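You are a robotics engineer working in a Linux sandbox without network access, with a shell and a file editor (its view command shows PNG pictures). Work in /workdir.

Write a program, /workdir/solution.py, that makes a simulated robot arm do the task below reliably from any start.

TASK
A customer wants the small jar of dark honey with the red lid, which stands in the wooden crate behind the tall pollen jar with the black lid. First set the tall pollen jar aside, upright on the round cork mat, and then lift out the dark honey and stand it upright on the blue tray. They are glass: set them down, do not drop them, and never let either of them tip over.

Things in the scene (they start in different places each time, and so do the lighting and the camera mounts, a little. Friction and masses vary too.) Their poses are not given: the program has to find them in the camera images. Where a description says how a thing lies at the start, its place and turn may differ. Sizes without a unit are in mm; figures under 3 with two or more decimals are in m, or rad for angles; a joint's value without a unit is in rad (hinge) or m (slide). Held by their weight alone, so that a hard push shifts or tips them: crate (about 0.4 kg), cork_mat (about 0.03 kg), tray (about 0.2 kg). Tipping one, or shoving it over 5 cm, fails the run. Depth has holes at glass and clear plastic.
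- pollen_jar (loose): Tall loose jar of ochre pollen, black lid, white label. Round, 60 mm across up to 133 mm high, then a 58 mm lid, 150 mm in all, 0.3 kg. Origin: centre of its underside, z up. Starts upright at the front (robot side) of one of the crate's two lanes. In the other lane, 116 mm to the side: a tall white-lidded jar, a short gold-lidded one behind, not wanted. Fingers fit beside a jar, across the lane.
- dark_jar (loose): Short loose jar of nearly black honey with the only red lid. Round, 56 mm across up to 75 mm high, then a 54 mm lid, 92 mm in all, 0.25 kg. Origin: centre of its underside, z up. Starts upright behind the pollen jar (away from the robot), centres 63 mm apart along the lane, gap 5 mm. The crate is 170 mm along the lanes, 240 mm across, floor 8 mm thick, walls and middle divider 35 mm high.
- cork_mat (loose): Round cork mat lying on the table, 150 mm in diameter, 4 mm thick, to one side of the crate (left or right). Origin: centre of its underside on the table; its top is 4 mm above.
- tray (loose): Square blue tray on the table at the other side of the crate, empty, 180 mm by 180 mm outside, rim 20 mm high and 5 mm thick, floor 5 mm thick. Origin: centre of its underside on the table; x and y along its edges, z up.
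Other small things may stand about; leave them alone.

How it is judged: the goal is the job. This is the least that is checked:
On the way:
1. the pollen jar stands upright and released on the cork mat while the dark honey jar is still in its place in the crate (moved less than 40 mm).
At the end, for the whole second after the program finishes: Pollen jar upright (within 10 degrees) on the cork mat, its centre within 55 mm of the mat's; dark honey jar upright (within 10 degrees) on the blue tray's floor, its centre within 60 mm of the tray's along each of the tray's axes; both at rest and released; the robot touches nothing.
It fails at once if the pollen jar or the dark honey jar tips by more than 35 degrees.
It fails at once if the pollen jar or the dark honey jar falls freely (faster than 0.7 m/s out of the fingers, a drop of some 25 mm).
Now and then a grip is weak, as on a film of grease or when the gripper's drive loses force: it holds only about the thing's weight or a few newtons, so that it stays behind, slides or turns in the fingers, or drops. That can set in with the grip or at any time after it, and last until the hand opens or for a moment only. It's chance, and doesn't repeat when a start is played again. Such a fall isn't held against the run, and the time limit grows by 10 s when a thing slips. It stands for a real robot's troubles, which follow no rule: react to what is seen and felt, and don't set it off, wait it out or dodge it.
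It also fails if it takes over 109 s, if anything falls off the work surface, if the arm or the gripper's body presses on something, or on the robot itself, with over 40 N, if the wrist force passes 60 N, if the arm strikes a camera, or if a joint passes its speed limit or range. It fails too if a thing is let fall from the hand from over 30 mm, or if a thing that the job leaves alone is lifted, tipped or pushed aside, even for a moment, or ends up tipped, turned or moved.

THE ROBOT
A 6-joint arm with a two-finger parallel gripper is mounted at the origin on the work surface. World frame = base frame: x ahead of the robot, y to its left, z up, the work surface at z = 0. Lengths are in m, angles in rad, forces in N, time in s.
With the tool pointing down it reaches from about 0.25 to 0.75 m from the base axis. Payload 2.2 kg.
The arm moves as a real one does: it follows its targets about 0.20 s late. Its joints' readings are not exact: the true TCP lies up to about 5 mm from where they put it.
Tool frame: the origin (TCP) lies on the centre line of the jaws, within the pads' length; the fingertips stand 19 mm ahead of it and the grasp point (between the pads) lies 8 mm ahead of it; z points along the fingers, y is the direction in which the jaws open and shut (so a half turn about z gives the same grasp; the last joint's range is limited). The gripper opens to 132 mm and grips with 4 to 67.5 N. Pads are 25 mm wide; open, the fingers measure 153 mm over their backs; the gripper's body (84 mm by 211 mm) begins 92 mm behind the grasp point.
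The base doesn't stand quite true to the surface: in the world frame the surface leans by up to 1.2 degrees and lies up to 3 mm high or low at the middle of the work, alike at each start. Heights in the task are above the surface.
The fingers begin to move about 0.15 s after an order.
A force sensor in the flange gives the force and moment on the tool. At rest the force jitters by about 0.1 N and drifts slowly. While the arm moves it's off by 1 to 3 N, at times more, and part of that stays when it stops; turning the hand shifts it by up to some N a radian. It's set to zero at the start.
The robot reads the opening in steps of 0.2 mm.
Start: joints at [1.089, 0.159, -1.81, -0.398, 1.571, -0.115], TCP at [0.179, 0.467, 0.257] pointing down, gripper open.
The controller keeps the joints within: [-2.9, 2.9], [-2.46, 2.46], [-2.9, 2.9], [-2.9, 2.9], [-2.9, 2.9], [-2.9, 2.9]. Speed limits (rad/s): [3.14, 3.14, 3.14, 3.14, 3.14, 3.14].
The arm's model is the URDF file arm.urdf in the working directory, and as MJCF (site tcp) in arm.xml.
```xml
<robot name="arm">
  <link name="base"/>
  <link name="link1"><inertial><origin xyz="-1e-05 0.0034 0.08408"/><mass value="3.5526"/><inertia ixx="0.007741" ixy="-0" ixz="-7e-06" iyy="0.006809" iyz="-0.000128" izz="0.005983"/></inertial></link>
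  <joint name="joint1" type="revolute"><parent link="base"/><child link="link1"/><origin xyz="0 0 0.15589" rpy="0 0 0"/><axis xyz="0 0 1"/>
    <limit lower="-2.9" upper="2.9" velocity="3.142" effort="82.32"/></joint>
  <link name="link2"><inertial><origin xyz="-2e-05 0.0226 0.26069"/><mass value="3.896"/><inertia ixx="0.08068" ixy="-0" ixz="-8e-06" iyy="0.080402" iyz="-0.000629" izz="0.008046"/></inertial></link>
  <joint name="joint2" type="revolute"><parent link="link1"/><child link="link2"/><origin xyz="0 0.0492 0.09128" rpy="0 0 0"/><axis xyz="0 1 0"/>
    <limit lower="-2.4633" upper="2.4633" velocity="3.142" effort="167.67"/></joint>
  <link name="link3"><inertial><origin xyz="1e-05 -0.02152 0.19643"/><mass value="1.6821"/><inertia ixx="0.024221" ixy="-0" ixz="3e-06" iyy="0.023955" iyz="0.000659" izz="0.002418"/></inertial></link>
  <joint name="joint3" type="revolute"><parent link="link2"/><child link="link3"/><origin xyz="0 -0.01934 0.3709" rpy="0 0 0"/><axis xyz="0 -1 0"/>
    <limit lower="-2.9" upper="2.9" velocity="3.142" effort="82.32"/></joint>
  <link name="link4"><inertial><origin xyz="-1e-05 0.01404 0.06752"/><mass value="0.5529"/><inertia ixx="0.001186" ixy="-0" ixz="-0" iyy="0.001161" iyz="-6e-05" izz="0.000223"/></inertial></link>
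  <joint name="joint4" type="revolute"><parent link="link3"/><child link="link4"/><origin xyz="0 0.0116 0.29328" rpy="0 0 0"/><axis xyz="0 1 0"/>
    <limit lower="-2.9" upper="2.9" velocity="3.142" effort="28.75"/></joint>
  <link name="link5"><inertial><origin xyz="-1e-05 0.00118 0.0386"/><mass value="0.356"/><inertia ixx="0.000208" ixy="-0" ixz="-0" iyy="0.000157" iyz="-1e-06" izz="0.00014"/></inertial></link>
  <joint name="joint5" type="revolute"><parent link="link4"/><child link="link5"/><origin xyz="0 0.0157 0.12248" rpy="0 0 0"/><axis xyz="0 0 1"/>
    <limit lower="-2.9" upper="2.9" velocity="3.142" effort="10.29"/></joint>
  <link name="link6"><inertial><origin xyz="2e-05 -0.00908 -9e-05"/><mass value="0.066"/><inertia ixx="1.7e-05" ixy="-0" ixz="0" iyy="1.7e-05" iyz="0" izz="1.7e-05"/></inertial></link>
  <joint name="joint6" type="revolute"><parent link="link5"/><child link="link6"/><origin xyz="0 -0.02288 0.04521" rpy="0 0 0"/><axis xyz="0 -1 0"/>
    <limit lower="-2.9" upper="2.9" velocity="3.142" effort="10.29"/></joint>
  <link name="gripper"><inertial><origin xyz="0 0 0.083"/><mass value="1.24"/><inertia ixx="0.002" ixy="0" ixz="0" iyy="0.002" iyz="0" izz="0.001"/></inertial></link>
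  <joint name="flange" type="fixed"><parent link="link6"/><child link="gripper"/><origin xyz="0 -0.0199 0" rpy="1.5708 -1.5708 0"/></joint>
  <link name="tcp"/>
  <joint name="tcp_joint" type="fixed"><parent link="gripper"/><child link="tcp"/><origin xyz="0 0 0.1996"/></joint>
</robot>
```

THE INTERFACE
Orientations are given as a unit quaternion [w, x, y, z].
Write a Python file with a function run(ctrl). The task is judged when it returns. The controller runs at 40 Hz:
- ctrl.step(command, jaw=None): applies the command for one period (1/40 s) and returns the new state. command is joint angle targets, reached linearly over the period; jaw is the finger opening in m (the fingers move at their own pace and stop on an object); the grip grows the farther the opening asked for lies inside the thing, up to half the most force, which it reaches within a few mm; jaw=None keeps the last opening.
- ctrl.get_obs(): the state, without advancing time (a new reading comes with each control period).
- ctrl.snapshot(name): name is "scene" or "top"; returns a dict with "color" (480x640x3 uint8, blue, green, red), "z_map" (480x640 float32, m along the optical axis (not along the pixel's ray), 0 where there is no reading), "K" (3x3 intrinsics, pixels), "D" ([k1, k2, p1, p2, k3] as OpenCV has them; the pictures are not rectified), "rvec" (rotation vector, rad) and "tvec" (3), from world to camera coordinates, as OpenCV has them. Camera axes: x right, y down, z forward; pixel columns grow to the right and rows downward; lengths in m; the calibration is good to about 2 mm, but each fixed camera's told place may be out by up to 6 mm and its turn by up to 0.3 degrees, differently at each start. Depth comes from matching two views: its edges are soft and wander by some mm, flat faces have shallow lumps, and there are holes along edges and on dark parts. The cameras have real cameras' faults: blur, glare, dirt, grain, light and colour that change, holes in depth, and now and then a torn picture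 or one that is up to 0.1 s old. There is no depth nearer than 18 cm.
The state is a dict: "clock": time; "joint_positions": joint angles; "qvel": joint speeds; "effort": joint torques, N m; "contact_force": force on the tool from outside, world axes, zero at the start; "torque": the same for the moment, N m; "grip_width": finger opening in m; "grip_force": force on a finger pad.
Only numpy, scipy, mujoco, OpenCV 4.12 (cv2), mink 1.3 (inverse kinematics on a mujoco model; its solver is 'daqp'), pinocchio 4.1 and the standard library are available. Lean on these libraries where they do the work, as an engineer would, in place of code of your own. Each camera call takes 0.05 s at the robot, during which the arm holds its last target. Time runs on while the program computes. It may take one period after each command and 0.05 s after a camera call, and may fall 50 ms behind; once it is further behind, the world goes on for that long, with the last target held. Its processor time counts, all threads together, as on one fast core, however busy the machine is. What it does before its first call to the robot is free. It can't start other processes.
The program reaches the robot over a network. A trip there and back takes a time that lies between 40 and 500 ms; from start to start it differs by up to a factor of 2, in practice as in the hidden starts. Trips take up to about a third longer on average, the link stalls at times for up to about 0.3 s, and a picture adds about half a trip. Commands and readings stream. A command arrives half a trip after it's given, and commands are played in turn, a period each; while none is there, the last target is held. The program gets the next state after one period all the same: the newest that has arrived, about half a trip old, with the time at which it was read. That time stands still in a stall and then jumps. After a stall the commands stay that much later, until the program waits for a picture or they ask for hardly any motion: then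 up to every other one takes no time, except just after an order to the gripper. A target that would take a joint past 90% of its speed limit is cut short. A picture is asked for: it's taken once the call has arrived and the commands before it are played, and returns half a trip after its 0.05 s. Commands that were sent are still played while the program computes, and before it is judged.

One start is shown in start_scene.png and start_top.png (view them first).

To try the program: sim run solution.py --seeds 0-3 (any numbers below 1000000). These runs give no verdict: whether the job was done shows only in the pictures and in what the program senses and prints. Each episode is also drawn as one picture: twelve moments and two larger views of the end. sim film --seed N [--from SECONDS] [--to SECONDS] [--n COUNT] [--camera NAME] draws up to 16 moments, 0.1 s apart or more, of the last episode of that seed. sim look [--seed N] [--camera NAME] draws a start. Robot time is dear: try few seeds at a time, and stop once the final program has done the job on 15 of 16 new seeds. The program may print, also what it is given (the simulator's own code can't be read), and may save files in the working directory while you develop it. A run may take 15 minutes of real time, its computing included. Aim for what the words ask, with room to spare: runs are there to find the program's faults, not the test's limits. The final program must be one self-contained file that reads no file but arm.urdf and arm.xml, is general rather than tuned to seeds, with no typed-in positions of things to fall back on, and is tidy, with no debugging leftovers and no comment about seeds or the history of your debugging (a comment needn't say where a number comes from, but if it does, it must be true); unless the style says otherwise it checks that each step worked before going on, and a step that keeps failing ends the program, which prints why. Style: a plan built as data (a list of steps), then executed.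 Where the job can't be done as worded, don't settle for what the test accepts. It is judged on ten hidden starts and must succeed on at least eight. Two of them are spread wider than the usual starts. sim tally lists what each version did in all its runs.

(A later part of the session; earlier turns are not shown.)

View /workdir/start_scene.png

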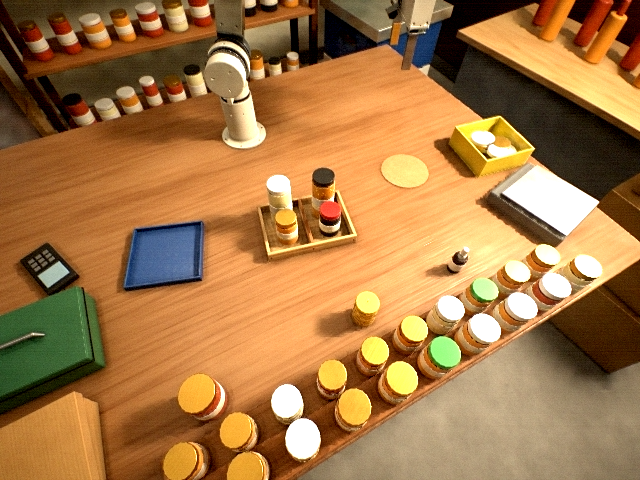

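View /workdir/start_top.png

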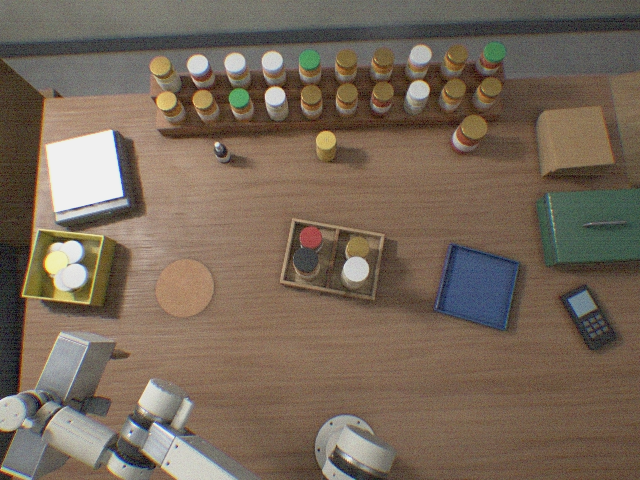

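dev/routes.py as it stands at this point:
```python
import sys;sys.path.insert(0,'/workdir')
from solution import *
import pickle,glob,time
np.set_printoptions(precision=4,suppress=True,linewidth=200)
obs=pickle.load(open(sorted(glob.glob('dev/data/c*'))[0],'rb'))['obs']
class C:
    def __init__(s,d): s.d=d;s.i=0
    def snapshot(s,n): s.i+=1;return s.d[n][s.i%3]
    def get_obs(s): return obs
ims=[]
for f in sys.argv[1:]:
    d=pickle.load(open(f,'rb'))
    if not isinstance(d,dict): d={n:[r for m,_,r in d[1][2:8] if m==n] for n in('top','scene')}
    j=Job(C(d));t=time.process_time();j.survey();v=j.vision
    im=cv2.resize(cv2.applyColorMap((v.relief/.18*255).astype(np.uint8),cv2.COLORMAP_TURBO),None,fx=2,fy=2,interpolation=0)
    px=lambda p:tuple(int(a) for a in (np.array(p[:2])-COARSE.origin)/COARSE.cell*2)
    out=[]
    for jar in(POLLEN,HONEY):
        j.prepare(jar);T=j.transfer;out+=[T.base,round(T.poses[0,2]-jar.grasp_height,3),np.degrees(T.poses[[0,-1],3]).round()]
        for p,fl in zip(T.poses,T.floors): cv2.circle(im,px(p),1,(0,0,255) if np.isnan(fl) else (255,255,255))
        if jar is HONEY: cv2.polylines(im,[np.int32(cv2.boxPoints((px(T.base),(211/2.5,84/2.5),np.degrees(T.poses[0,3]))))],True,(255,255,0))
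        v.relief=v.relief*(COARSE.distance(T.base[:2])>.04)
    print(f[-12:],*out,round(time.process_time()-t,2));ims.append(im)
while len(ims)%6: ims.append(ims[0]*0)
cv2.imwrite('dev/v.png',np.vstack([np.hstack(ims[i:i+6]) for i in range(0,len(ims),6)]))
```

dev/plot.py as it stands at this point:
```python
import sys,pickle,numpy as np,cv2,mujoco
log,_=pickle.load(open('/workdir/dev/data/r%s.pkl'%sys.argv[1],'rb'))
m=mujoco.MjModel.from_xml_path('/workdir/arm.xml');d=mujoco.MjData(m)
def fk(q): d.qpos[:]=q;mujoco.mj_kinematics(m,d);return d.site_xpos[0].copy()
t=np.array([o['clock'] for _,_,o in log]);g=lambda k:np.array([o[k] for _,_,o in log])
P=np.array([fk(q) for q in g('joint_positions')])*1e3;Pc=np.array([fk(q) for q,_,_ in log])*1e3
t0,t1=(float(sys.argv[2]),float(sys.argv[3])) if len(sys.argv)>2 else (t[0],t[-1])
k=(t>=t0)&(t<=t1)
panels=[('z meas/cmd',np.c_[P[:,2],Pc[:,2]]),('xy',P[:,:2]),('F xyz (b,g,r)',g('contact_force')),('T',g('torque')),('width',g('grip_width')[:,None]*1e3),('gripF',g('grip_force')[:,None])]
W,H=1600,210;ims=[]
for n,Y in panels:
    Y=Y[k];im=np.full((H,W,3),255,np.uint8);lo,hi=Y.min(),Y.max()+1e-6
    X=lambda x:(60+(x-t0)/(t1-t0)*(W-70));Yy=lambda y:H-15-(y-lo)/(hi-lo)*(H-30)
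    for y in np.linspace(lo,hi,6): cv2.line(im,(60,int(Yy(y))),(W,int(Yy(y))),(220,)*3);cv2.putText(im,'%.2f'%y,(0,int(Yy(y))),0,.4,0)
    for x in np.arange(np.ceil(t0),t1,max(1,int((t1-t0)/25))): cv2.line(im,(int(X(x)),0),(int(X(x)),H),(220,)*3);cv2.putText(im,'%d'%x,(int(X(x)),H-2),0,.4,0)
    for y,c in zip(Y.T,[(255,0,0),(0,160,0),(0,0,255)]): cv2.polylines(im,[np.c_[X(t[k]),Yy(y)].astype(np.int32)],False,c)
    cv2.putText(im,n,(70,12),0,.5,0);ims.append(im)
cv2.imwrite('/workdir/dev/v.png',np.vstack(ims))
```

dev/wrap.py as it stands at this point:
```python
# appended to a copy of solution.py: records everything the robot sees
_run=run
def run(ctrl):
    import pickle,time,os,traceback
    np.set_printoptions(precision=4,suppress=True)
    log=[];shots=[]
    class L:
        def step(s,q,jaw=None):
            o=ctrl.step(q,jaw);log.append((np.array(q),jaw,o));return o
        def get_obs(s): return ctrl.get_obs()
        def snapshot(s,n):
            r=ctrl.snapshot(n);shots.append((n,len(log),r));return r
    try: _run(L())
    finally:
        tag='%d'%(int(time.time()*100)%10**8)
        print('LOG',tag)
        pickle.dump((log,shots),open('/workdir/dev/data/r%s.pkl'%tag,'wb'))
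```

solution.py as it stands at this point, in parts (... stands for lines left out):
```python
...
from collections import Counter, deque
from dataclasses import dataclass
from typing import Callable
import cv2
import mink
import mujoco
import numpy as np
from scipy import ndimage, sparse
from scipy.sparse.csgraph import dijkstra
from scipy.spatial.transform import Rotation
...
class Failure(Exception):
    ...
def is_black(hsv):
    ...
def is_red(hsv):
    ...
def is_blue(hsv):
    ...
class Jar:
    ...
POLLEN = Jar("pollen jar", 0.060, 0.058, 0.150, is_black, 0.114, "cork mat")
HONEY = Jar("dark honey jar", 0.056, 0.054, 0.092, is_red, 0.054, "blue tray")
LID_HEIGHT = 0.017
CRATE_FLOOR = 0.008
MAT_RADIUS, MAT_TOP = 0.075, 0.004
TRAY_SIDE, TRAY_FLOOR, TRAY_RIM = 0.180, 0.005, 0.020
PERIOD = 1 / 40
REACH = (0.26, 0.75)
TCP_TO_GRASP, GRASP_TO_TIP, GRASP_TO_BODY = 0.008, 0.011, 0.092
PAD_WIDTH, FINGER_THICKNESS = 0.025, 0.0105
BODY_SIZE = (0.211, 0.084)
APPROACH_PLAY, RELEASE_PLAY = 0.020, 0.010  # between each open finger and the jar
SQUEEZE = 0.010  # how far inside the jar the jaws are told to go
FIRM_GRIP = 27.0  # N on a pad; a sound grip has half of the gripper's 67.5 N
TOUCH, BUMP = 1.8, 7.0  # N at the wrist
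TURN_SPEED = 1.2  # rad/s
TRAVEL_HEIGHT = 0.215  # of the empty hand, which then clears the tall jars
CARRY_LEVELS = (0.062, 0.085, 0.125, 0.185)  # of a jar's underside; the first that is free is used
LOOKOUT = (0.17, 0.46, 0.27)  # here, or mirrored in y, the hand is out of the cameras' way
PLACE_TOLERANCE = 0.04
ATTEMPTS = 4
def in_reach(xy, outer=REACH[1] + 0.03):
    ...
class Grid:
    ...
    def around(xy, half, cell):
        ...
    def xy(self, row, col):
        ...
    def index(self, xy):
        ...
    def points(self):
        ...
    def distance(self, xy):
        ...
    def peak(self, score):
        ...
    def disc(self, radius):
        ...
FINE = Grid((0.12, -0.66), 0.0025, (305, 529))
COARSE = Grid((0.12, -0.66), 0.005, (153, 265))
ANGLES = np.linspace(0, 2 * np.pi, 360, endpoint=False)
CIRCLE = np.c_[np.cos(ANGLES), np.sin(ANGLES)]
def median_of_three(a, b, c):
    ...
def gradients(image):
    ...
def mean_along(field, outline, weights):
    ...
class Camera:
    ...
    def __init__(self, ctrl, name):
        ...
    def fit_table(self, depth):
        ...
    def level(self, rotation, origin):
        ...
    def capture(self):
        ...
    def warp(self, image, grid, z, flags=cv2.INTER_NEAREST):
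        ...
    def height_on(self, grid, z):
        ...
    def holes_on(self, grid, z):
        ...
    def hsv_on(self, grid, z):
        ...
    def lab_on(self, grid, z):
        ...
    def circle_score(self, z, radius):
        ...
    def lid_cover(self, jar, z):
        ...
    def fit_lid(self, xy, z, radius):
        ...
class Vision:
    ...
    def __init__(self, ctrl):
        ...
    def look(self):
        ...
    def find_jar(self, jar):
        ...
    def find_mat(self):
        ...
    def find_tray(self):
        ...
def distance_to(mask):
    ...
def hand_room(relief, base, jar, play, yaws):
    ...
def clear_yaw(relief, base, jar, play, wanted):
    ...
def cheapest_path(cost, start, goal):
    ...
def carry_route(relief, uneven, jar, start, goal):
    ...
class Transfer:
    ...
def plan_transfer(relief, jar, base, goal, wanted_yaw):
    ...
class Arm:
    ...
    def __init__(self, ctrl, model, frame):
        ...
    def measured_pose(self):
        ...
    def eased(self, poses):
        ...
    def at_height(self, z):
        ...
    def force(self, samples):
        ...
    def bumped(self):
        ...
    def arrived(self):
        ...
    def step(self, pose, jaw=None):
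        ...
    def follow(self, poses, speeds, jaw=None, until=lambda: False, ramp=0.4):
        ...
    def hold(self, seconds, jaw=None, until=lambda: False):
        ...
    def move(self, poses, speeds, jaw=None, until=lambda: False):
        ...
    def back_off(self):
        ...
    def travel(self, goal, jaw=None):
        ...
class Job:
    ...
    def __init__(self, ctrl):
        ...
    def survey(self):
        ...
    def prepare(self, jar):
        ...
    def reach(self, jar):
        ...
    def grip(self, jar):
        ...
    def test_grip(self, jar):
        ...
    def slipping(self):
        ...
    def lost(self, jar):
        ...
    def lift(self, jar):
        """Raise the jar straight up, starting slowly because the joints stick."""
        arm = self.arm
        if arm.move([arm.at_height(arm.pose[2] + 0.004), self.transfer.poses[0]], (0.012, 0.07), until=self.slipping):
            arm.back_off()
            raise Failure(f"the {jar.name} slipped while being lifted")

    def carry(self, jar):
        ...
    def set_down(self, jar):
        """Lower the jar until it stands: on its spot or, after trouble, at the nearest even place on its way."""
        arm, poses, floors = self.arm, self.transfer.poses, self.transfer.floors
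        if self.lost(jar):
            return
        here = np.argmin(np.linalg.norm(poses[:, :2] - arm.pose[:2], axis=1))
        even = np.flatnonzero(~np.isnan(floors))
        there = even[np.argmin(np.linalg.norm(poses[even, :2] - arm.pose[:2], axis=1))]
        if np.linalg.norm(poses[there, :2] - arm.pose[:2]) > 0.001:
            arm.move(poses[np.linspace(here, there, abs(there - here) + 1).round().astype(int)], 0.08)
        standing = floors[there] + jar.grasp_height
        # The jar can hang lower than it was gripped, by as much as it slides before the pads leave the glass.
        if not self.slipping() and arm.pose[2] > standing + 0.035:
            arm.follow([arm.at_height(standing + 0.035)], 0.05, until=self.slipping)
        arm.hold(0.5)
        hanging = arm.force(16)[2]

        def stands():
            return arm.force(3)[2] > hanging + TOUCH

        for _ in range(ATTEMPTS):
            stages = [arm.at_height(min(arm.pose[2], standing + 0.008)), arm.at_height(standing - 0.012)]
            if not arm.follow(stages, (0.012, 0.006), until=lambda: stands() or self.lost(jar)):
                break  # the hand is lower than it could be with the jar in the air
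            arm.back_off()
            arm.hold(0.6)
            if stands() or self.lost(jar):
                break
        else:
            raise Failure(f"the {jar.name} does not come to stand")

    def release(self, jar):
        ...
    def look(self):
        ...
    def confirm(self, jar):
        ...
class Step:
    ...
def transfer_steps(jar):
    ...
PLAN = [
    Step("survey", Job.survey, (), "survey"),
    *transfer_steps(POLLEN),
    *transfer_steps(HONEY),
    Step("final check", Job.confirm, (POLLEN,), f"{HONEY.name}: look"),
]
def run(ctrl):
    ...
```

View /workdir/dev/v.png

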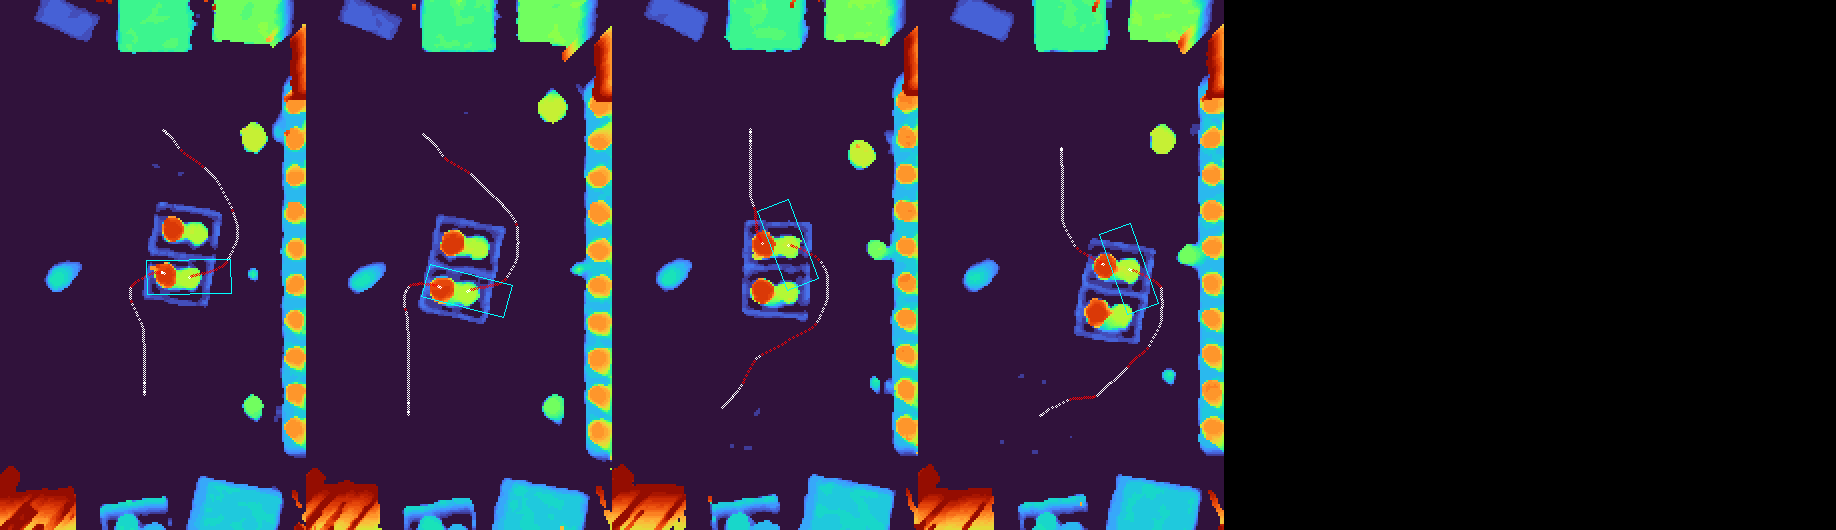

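```bash
cd /workdir; python - <<'E'
s=open('solution.py').read()
s=s.replace('''until=self.slipping):
            arm.back_off()
            raise Failure(f"the {jar.name} slipped while being lifted")''','''until=self.slipping):
            raise Failure(f"the {jar.name} slipped while being lifted")''')
open('solution.py','w').write(s)
E
cat > dev/summ.py <<'E'
import sys,pickle,numpy as np,mujoco
sys.path.insert(0,'/workdir')
from solution import *
np.set_printoptions(precision=1,suppress=True,linewidth=200)
m=mujoco.MjModel.from_xml_path('/workdir/arm.xml');d=mujoco.MjData(m)
def fk(q): d.qpos[:]=q;mujoco.mj_kinematics(m,d);return d.site_xpos[0].copy()*1e3
for tag in sys.argv[1:]:
    log,shots=pickle.load(open('/workdir/dev/data/r%s.pkl'%tag,'rb'))
    class C:
        i=0
        def snapshot(s,n): s.i+=1;return shots[s.i-1][2]
        def get_obs(s): return log[0][2]
    j=Job(C());j.survey();v=j.vision;b0={k:v.find_jar(k) for k in(POLLEN,HONEY)};r0=v.relief
    print('==',tag,'crate',b0[POLLEN]*1e3,b0[HONEY]*1e3,{k:x*1e3 for k,x in j.spots.items()})
    while j.ctrl.i<len(shots):
        t=log[shots[j.ctrl.i][1]-1][2]['clock'];v.look();o=[]
        for k in(POLLEN,HONEY):
            try: p=v.find_jar(k);o+=[k.name[:6],'spot',(p-j.spots[k.spot])*1e3] if np.linalg.norm(p-b0[k])>.03 else [k.name[:6],'moved',(p-b0[k])*1e3]
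            except Failure as e: o.append(e)
        print('  look %.1f'%t,*o)
    g=lambda k:np.array([o[k] for _,_,o in log]);t=g('clock');w=g('grip_width')*1e3;f=g('grip_force');F=g('contact_force')
    on=np.flatnonzero(np.diff((f>0.15).astype(int))>0)+1;firm=np.flatnonzero(np.diff((f>1.5).astype(int))>0)+1
    for a in firm:
        b=a+np.argmax(f[a:]<1.5);pre=[i for i in on if 0<=a-i<20]
        print('  grip %.1f-%.1f first touch at w+%.1f, width %.1f..%.1f minF %.1f  peak dFz %.1f  z %.1f -> %.1f'%(t[a],t[b],w[pre[0]]-w[a+4] if pre else 0,w[a+4],w[a:b].min(initial=99),f[a+2:b-2].min(initial=99),F[a:b+1,2].max()-F[a-30:a-20,2].mean(),fk(log[a][2]['joint_positions'])[2],fk(log[b][2]['joint_positions'])[2]))
E
cat > dev/go.sh <<'E'
cd /workdir; cat solution.py dev/wrap.py > dev/logged.py; sim run dev/logged.py --seeds $1 | tee dev/out.txt; python dev/summ.py $(grep LOG dev/out.txt | awk '{print $2}')
E
bash dev/go.sh 0-3
```

```text
seed 0: ran (55.85 s, 0.6 s of it while the program computed)
  peaks (forces smoothed over 0.04 s; joint_speed as a share of its limit): {'wrist_N': 12.37, 'joint_speed': 0.24}
  printed:
    Done: the pollen jar stands on the cork mat and the dark honey on the blue tray.
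    LOG 21995815
seed 1: ran (56.62 s, 0.6 s of it while the program computed)
  peaks (forces smoothed over 0.04 s; joint_speed as a share of its limit): {'wrist_N': 13.4, 'joint_speed': 0.27}
  printed:
    Done: the pollen jar stands on the cork mat and the dark honey on the blue tray.
    LOG 21995901
seed 2: ran (59.98 s, 0.58 s of it while the program computed)
  peaks (forces smoothed over 0.04 s; joint_speed as a share of its limit): {'wrist_N': 19.22, 'joint_speed': 0.25}
  printed:
    37.2 s: the grip on the dark honey jar is weak (6 N); going on with 'dark honey jar: grip'.
    Done: the pollen jar stands on the cork mat and the dark honey on the blue tray.
    LOG 21996244
seed 3: ran (57.58 s, 0.6 s of it while the program computed)
  peaks (forces smoothed over 0.04 s; joint_speed as a share of its limit): {'wrist_N': 12.96, 'joint_speed': 0.25}
  printed:
    Done: the pollen jar stands on the cork mat and the dark honey on the blue tray.
    LOG 21995943
seed 0 drawn, picture: /workdir/pics/film_9_0.png
seed 1 drawn, picture: /workdir/pics/film_9_1.png
seed 2 drawn, picture: /workdir/pics/film_9_2.png
seed 3 drawn, picture: /workdir/pics/film_9_3.png
4 run
== 21995815 crate [585.    1.5   7.6] [648.   14.    7.9] {'cork mat': array([ 478.8, -290. ,    4. ]), 'blue tray': array([426.7, 379.9,   5. ])}
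  look 24.8 pollen spot [-1.3 -5.5 -0.8] dark h moved [ 0.5  0.5 -0.5]
  look 52.4 pollen spot [-1.3 -6.  -0.7] dark h spot [ 3.3  4.1 -0.8]
  grip 9.3-21.5 first touch at w+6.2, width 59.5..59.5 minF 33.7  peak dFz 9.0  z 128.7 -> 126.1
  grip 34.6-48.9 first touch at w+1.2, width 55.5..55.5 minF 33.7  peak dFz 12.0  z 67.8 -> 65.9
== 21995901 crate [456.5  58.5   6.9] [523.  70.   8.] {'cork mat': array([376.2, 376.2,   4. ]), 'blue tray': array([ 413.6, -323. ,    5. ])}
  look 26.1 pollen spot [-1.2 10.3 -1.3] dark h moved [-1.   0.  -0.5]
  look 52.7 pollen spot [-1.2  9.8 -1. ] dark h spot [-3.6 -3.  -0.8]
  grip 9.6-23.1 first touch at w+8.5, width 59.5..59.5 minF 33.7  peak dFz 11.1  z 129.5 -> 125.2
  grip 35.7-49.4 first touch at w+6.5, width 55.5..55.5 minF 33.7  peak dFz 13.1  z 69.4 -> 68.1
== 21996244 crate [530.5  24.    7.1] [594.5  34.5   7.6] {'cork mat': array([480., 325.,   4.]), 'blue tray': array([ 528.7, -333.4,    5. ])}
  look 26.5 pollen spot [ 0.   5.  -2.3] dark h moved [-0.5 -0.5  0.1]
  look 56.0 pollen spot [ 0.5  5.  -1.7] dark h spot [-0.2 -4.6 -0.5]
  grip 10.0-23.3 first touch at w+0.5, width 59.5..59.5 minF 33.7  peak dFz 18.2  z 129.0 -> 123.8
  grip 36.4-37.1 first touch at w+1.0, width 55.5..55.5 minF 5.9  peak dFz 0.2  z 69.1 -> 69.1
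  grip 38.5-52.4 first touch at w+0.2, width 55.5..55.5 minF 33.7  peak dFz 11.3  z 69.1 -> 67.4
== 21995943 crate [497.5 -51.    8.3] [561.5 -47.    8.4] {'cork mat': array([ 466.3, -336.3,    4. ]), 'blue tray': array([396.3, 359.5,   5. ])}
  look 25.9 pollen spot [-1.3 -7.2 -0.8] dark h moved [-0.5 -0.  -0.3]
  look 53.4 pollen spot [-1.3 -7.7 -1.1] dark h spot [-0.3  3.5 -0.8]
  grip 10.4-22.7 first touch at w+7.2, width 59.5..59.5 minF 33.7  peak dFz 13.0  z 130.6 -> 126.8
  grip 35.9-50.1 first touch at w+1.7, width 55.5..55.5 minF 33.7  peak dFz 6.2  z 69.9 -> 65.7
```

View /workdir/pics/film_9_1.png

```bash
cd /workdir; sim film --seed 1 --from 34 --to 45 --n 12; python dev/plot.py 21996244
```

View /workdir/dev/v.png

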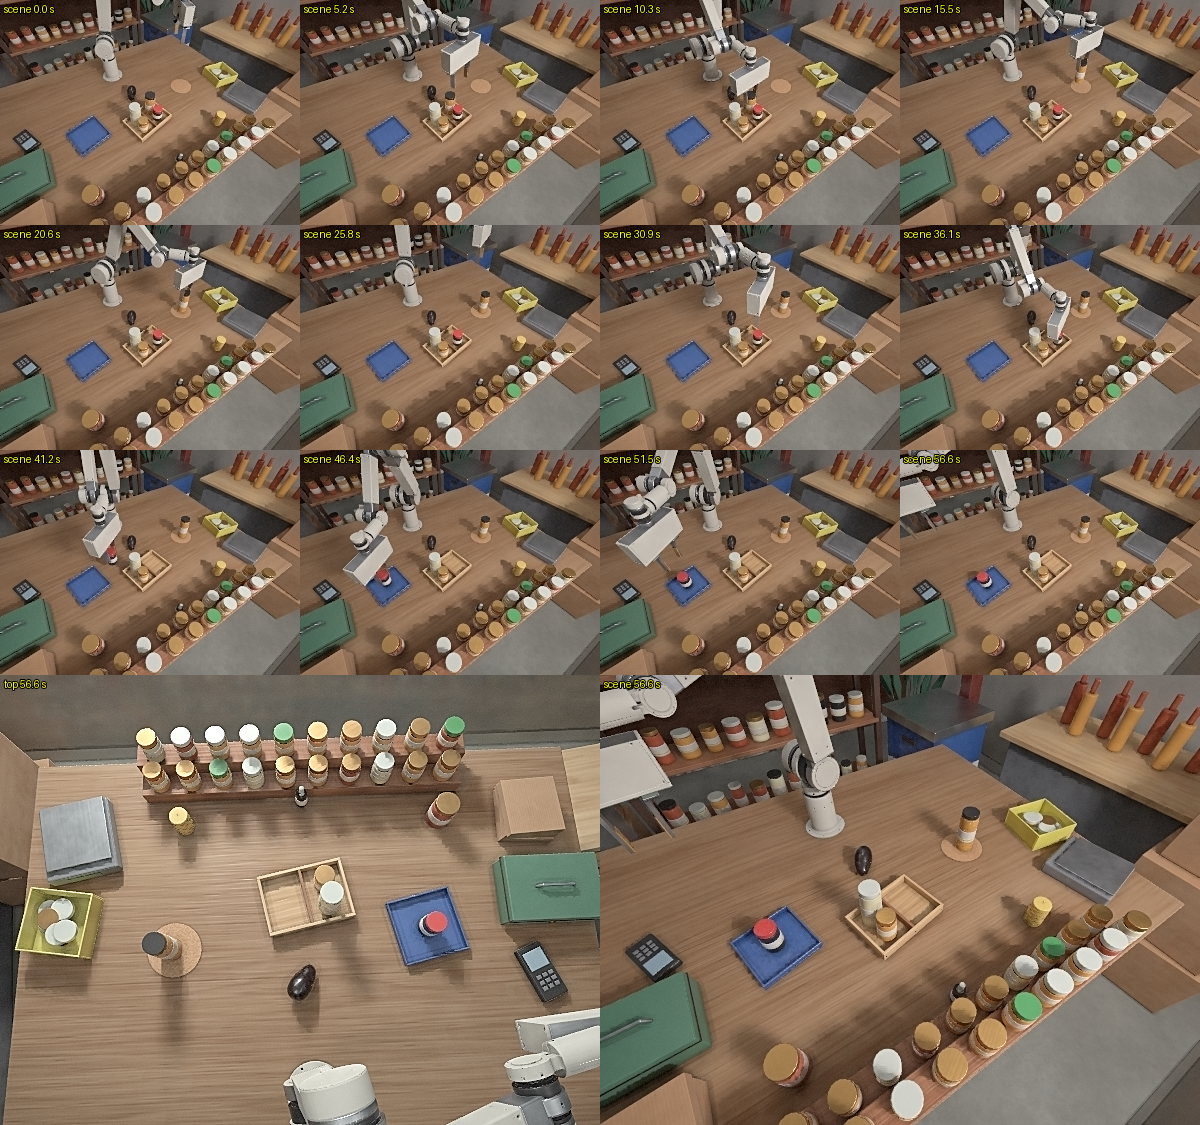

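```text
picture: /workdir/pics/part_1_1.png
```

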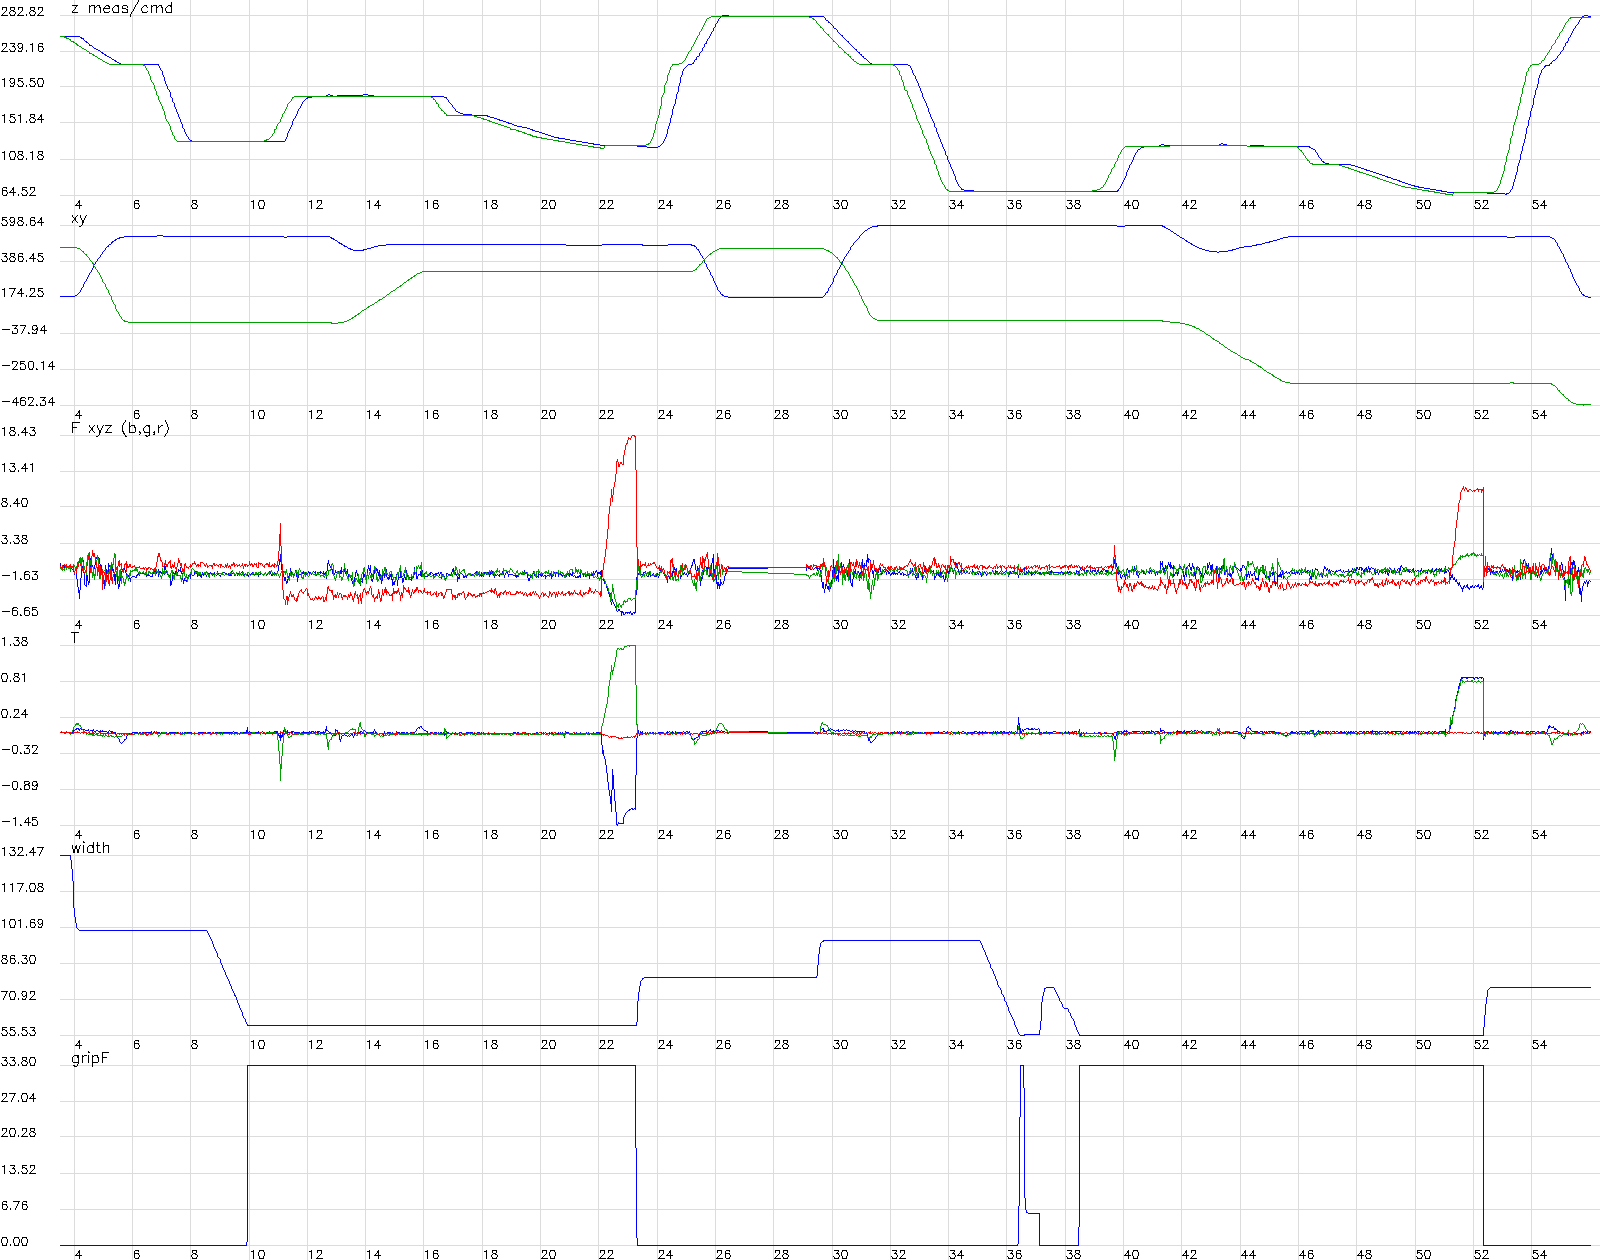

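```bash
cd /workdir; sed -i 's/standing + 0.008)), arm.at_height(standing - 0.012)/standing + 0.007)), arm.at_height(standing - 0.010)/; s/(0.012, 0.006), until/(0.012, 0.004), until/' solution.py; bash dev/go.sh 10-15
```

View /workdir/pics/part_1_1.png

```text
seed 10: ran (58.87 s, 0.57 s of it while the program computed)
  peaks (forces smoothed over 0.04 s; joint_speed as a share of its limit): {'wrist_N': 9.06, 'joint_speed': 0.25}
  printed:
    35.6 s: the grip on the dark honey jar is weak (6 N); going on with 'dark honey jar: grip'.
    Done: the pollen jar stands on the cork mat and the dark honey on the blue tray.
    LOG 22005324
seed 11: ran (85.64 s, 0.8 s of it while the program computed)
  peaks (forces smoothed over 0.04 s; joint_speed as a share of its limit): {'wrist_N': 11.78, 'joint_speed': 0.26}
  printed:
    40.5 s: the dark honey jar slipped while being carried; going on with 'dark honey jar: set down'.
    54.9 s: the dark honey jar does not stand on the blue tray; going on with 'dark honey jar: prepare'.
    Done: the pollen jar stands on the cork mat and the dark honey on the blue tray.
    LOG 22006871
seed 12: ran (59.69 s, 0.62 s of it while the program computed)
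  peaks (forces smoothed over 0.04 s; joint_speed as a share of its limit): {'wrist_N': 8.69, 'joint_speed': 0.24}
  printed:
    Done: the pollen jar stands on the cork mat and the dark honey on the blue tray.
    LOG 22005047
seed 13: ran (60.23 s, 0.57 s of it while the program computed)
  peaks (forces smoothed over 0.04 s; joint_speed as a share of its limit): {'wrist_N': 8.87, 'joint_speed': 0.26}
  printed:
    Done: the pollen jar stands on the cork mat and the dark honey on the blue tray.
    LOG 22005140
seed 14: ran (62.47 s, 0.53 s of it while the program computed)
  peaks (forces smoothed over 0.04 s; joint_speed as a share of its limit): {'wrist_N': 7.6, 'joint_speed': 0.24}
  printed:
    38.4 s: the grip on the dark honey jar is weak (19 N); going on with 'dark honey jar: grip'.
    40.4 s: the grip on the dark honey jar is weak (11 N); going on with 'dark honey jar: grip'.
    Done: the pollen jar stands on the cork mat and the dark honey on the blue tray.
    LOG 22009816
seed 15: ran (54.85 s, 0.57 s of it while the program computed)
  peaks (forces smoothed over 0.04 s; joint_speed as a share of its limit): {'wrist_N': 10.24, 'joint_speed': 0.27}
  printed:
    Done: the pollen jar stands on the cork mat and the dark honey on the blue tray.
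    LOG 22009565
seed 10 drawn, picture: /workdir/pics/film_15_10.png
seed 11 drawn, picture: /workdir/pics/film_15_11.png
seed 12 drawn, picture: /workdir/pics/film_15_12.png
seed 13 drawn, picture: /workdir/pics/film_15_13.png
seed 14 drawn, picture: /workdir/pics/film_15_14.png
seed 15 drawn, picture: /workdir/pics/film_15_15.png
6 run
== 22005324 crate [511.5   9.5   7.7] [572.5  -9.5   7.7] {'cork mat': array([ 415. , -281.2,    4. ]), 'blue tray': array([486.6, 405.3,   5. ])}
  look 25.2 pollen spot [-2.5 -3.3 -0.3] dark h moved [0.5 0.5 0. ]
  look 55.2 pollen spot [-2.5 -3.3 -0.8] dark h spot [ 3.4  7.7 -0.5]
  grip 9.5-22.1 first touch at w+0.5, width 59.5..59.5 minF 33.7  peak dFz 8.4  z 129.6 -> 127.1
  grip 34.8-35.5 first touch at w+6.5, width 55.5..55.5 minF 6.2  peak dFz 0.7  z 69.2 -> 69.2
  grip 36.7-51.7 first touch at w+0.5, width 55.5..55.5 minF 33.7  peak dFz 5.5  z 69.2 -> 65.0
== 22006871 crate [478.5  44.    7. ] [544.   55.5   7.3] {'cork mat': array([ 353.8, -233.8,    4. ]), 'blue tray': array([345.6, 440. ,   5. ])}
  look 27.4 pollen spot [ 1.2 -6.8 -0.8] dark h moved [-0.5  0.  -0.1]
  look 51.9 pollen spot [ 0.7 -6.8 -0.6] dark h moved [ 0.  -1.5 -0.2]
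  look 81.1 pollen spot [ 0.8 -6.8 -1. ] dark h spot [-0.1  1.5 -0.3]
  grip 10.6-24.3 first touch at w+5.5, width 59.5..59.5 minF 33.7  peak dFz 11.4  z 129.2 -> 127.0
  grip 38.1-47.7 first touch at w+2.5, width 55.5..55.5 minF 22.1  peak dFz 9.8  z 68.5 -> 72.4
  grip 62.4-77.9 first touch at w+4.5, width 55.5..55.5 minF 33.7  peak dFz 9.8  z 68.4 -> 66.2
== 22005047 crate [561.   -2.5   6.1] [623.5 -11.    6.6] {'cork mat': array([567.5, 380. ,   4. ]), 'blue tray': array([ 564.7, -324.6,    5. ])}
  look 28.1 pollen spot [ 1.5  2.5 -1.2] dark h moved [-0.5 -0.5 -0.2]
  look 55.7 pollen spot [ 1.5  2.5 -1.1] dark h spot [ 0.3 -1.4 -1.2]
  grip 10.1-24.8 first touch at w+3.5, width 59.5..59.5 minF 33.7  peak dFz 7.1  z 127.9 -> 122.5
  grip 38.3-51.9 first touch at w+3.0, width 55.5..55.5 minF 33.7  peak dFz 8.3  z 68.0 -> 66.1
== 22005140 crate [609.   40.    6.5] [674.   36.5   7.2] {'cork mat': array([555., 435.,   4.]), 'blue tray': array([ 577.9, -312.9,    5. ])}
  look 28.0 pollen spot [ 1.5  1.  -1.2] dark h moved [ 0.5  0.  -0.4]
  look 56.4 pollen spot [ 1.   1.5 -0.3] dark h spot [-0.9 -2.1 -1.1]
  grip 10.1-24.7 first touch at w+0.5, width 59.5..59.5 minF 33.7  peak dFz 8.3  z 128.0 -> 122.9
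  grip 37.9-52.5 first touch at w+3.7, width 55.5..55.5 minF 33.7  peak dFz 7.0  z 67.9 -> 66.6
== 22009816 crate [577.5  88.5   6.9] [641.5 100.    8.1] {'cork mat': array([ 450. , -313.8,    4. ]), 'blue tray': array([541.2, 396.2,   5. ])}
  look 27.1 pollen spot [-1.   0.7 -1.1] dark h moved [ 0.   0.  -0.5]
  look 58.4 pollen spot [-1.   0.7 -1.2] dark h spot [0.3 5.3 0.3]
  grip 10.1-23.9 first touch at w+8.0, width 59.5..59.5 minF 29.7  peak dFz 6.2  z 128.4 -> 125.0
  grip 37.6-38.3 first touch at w+7.2, width 55.5..55.5 minF 18.4  peak dFz 0.6  z 68.5 -> 68.5
  grip 39.5-40.2 first touch at w+0.2, width 55.5..55.5 minF 11.0  peak dFz 0.4  z 68.5 -> 68.5
  grip 41.5-54.6 first touch at w+0.2, width 55.5..55.5 minF 32.8  peak dFz 7.1  z 68.5 -> 65.3
== 22009565 crate [446.5 159.5   7.8] [509.5 144.    7.1] {'cork mat': array([398.8, 407.5,   4. ]), 'blue tray': array([ 383.2, -285.1,    5. ])}
  look 24.6 pollen spot [-0.8  4.5 -1.8] dark h moved [-0.5  0.  -0.5]
  look 51.4 pollen spot [-0.8  4.  -1.9] dark h spot [-1.7 -4.9 -0.8]
  grip 8.8-21.7 first touch at w+3.5, width 59.5..59.5 minF 33.7  peak dFz 6.9  z 130.6 -> 126.0
  grip 33.6-48.1 first touch at w+0.5, width 55.5..55.5 minF 33.7  peak dFz 9.9  z 68.7 -> 67.8
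```

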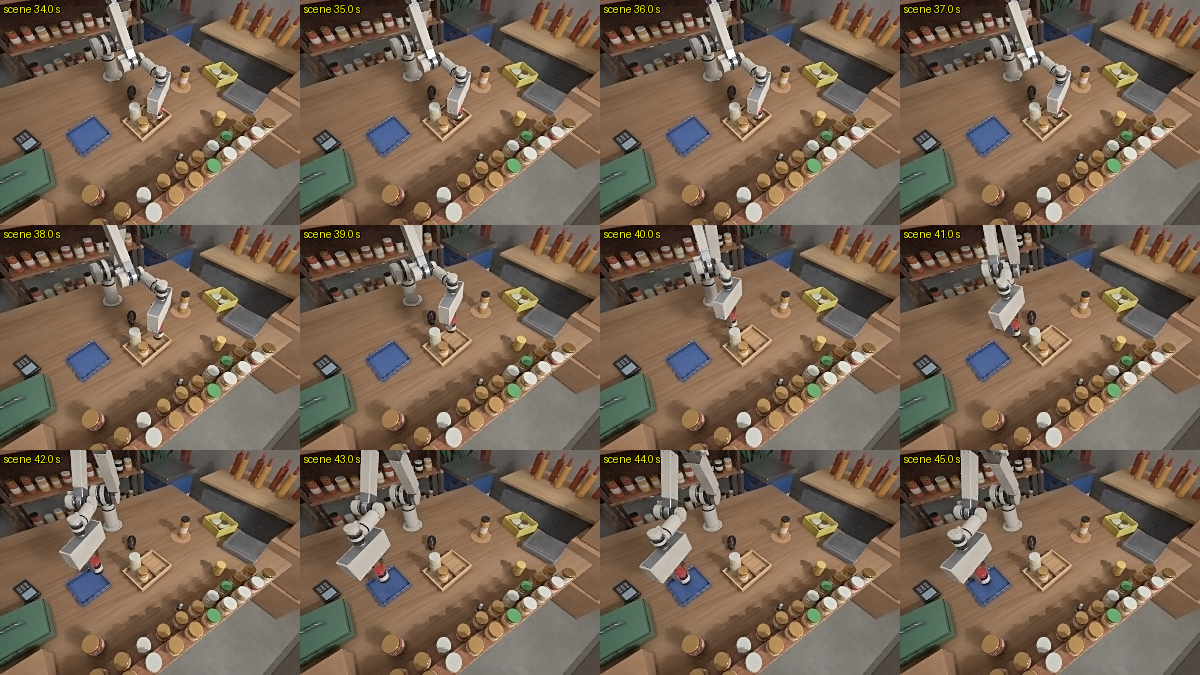

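```bash
cd /workdir; python dev/plot.py 22006871 36 50; cp dev/v.png dev/v1.png;  python dev/plot.py 22009816 8 57; cp dev/v.png dev/v2.png; python dev/routes.py dev/data/r2200*
```

View /workdir/dev/v1.png

View /workdir/dev/v2.png

```text
22005047.pkl [ 0.561  -0.0025  0.0063] 0.062 [-98. -98.] [ 0.6235 -0.011   0.0069] 0.062 [-123. -123.] 0.47
22005140.pkl [0.61   0.04   0.0066] 0.062 [-93. -93.] [0.6745 0.0365 0.0072] 0.062 [-123. -123.] 0.37
22005324.pkl [0.5115 0.0095 0.0078] 0.062 [-107. -107.] [ 0.573  -0.0095  0.0079] 0.062 [-122. -122.] 0.4
22006871.pkl [0.4785 0.044  0.007 ] 0.062 [-80. -80.] [0.544  0.0555 0.0072] 0.062 [-105. -100.] 0.45
Traceback (most recent call last):
  File "/workdir/dev/routes.py", line 19, in <module>
    j.prepare(jar);T=j.transfer;out+=[T.base,round(T.poses[0,2]-jar.grasp_height,3),np.degrees(T.poses[[0,-1],3]).round()]
    ~~~~~~~~~^^^^^
  File "/workdir/solution.py", line 545, in prepare
    self.transfer = plan_transfer(relief, jar, base, self.spots[jar.spot], wanted_yaw)
                    ~~~~~~~~~~~~~^^^^^^^^^^^^^^^^^^^^^^^^^^^^^^^^^^^^^^^^^^^^^^^^^^^^^
  File "/workdir/solution.py", line 397, in plan_transfer
    pick_yaw = clear_yaw(relief, base, jar, APPROACH_PLAY, wanted_yaw)
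  File "/workdir/solution.py", line 342, in clear_yaw
    raise Failure(f"there is no room for the hand around the {jar.name}")
solution.Failure: there is no room for the hand around the dark honey jar
```

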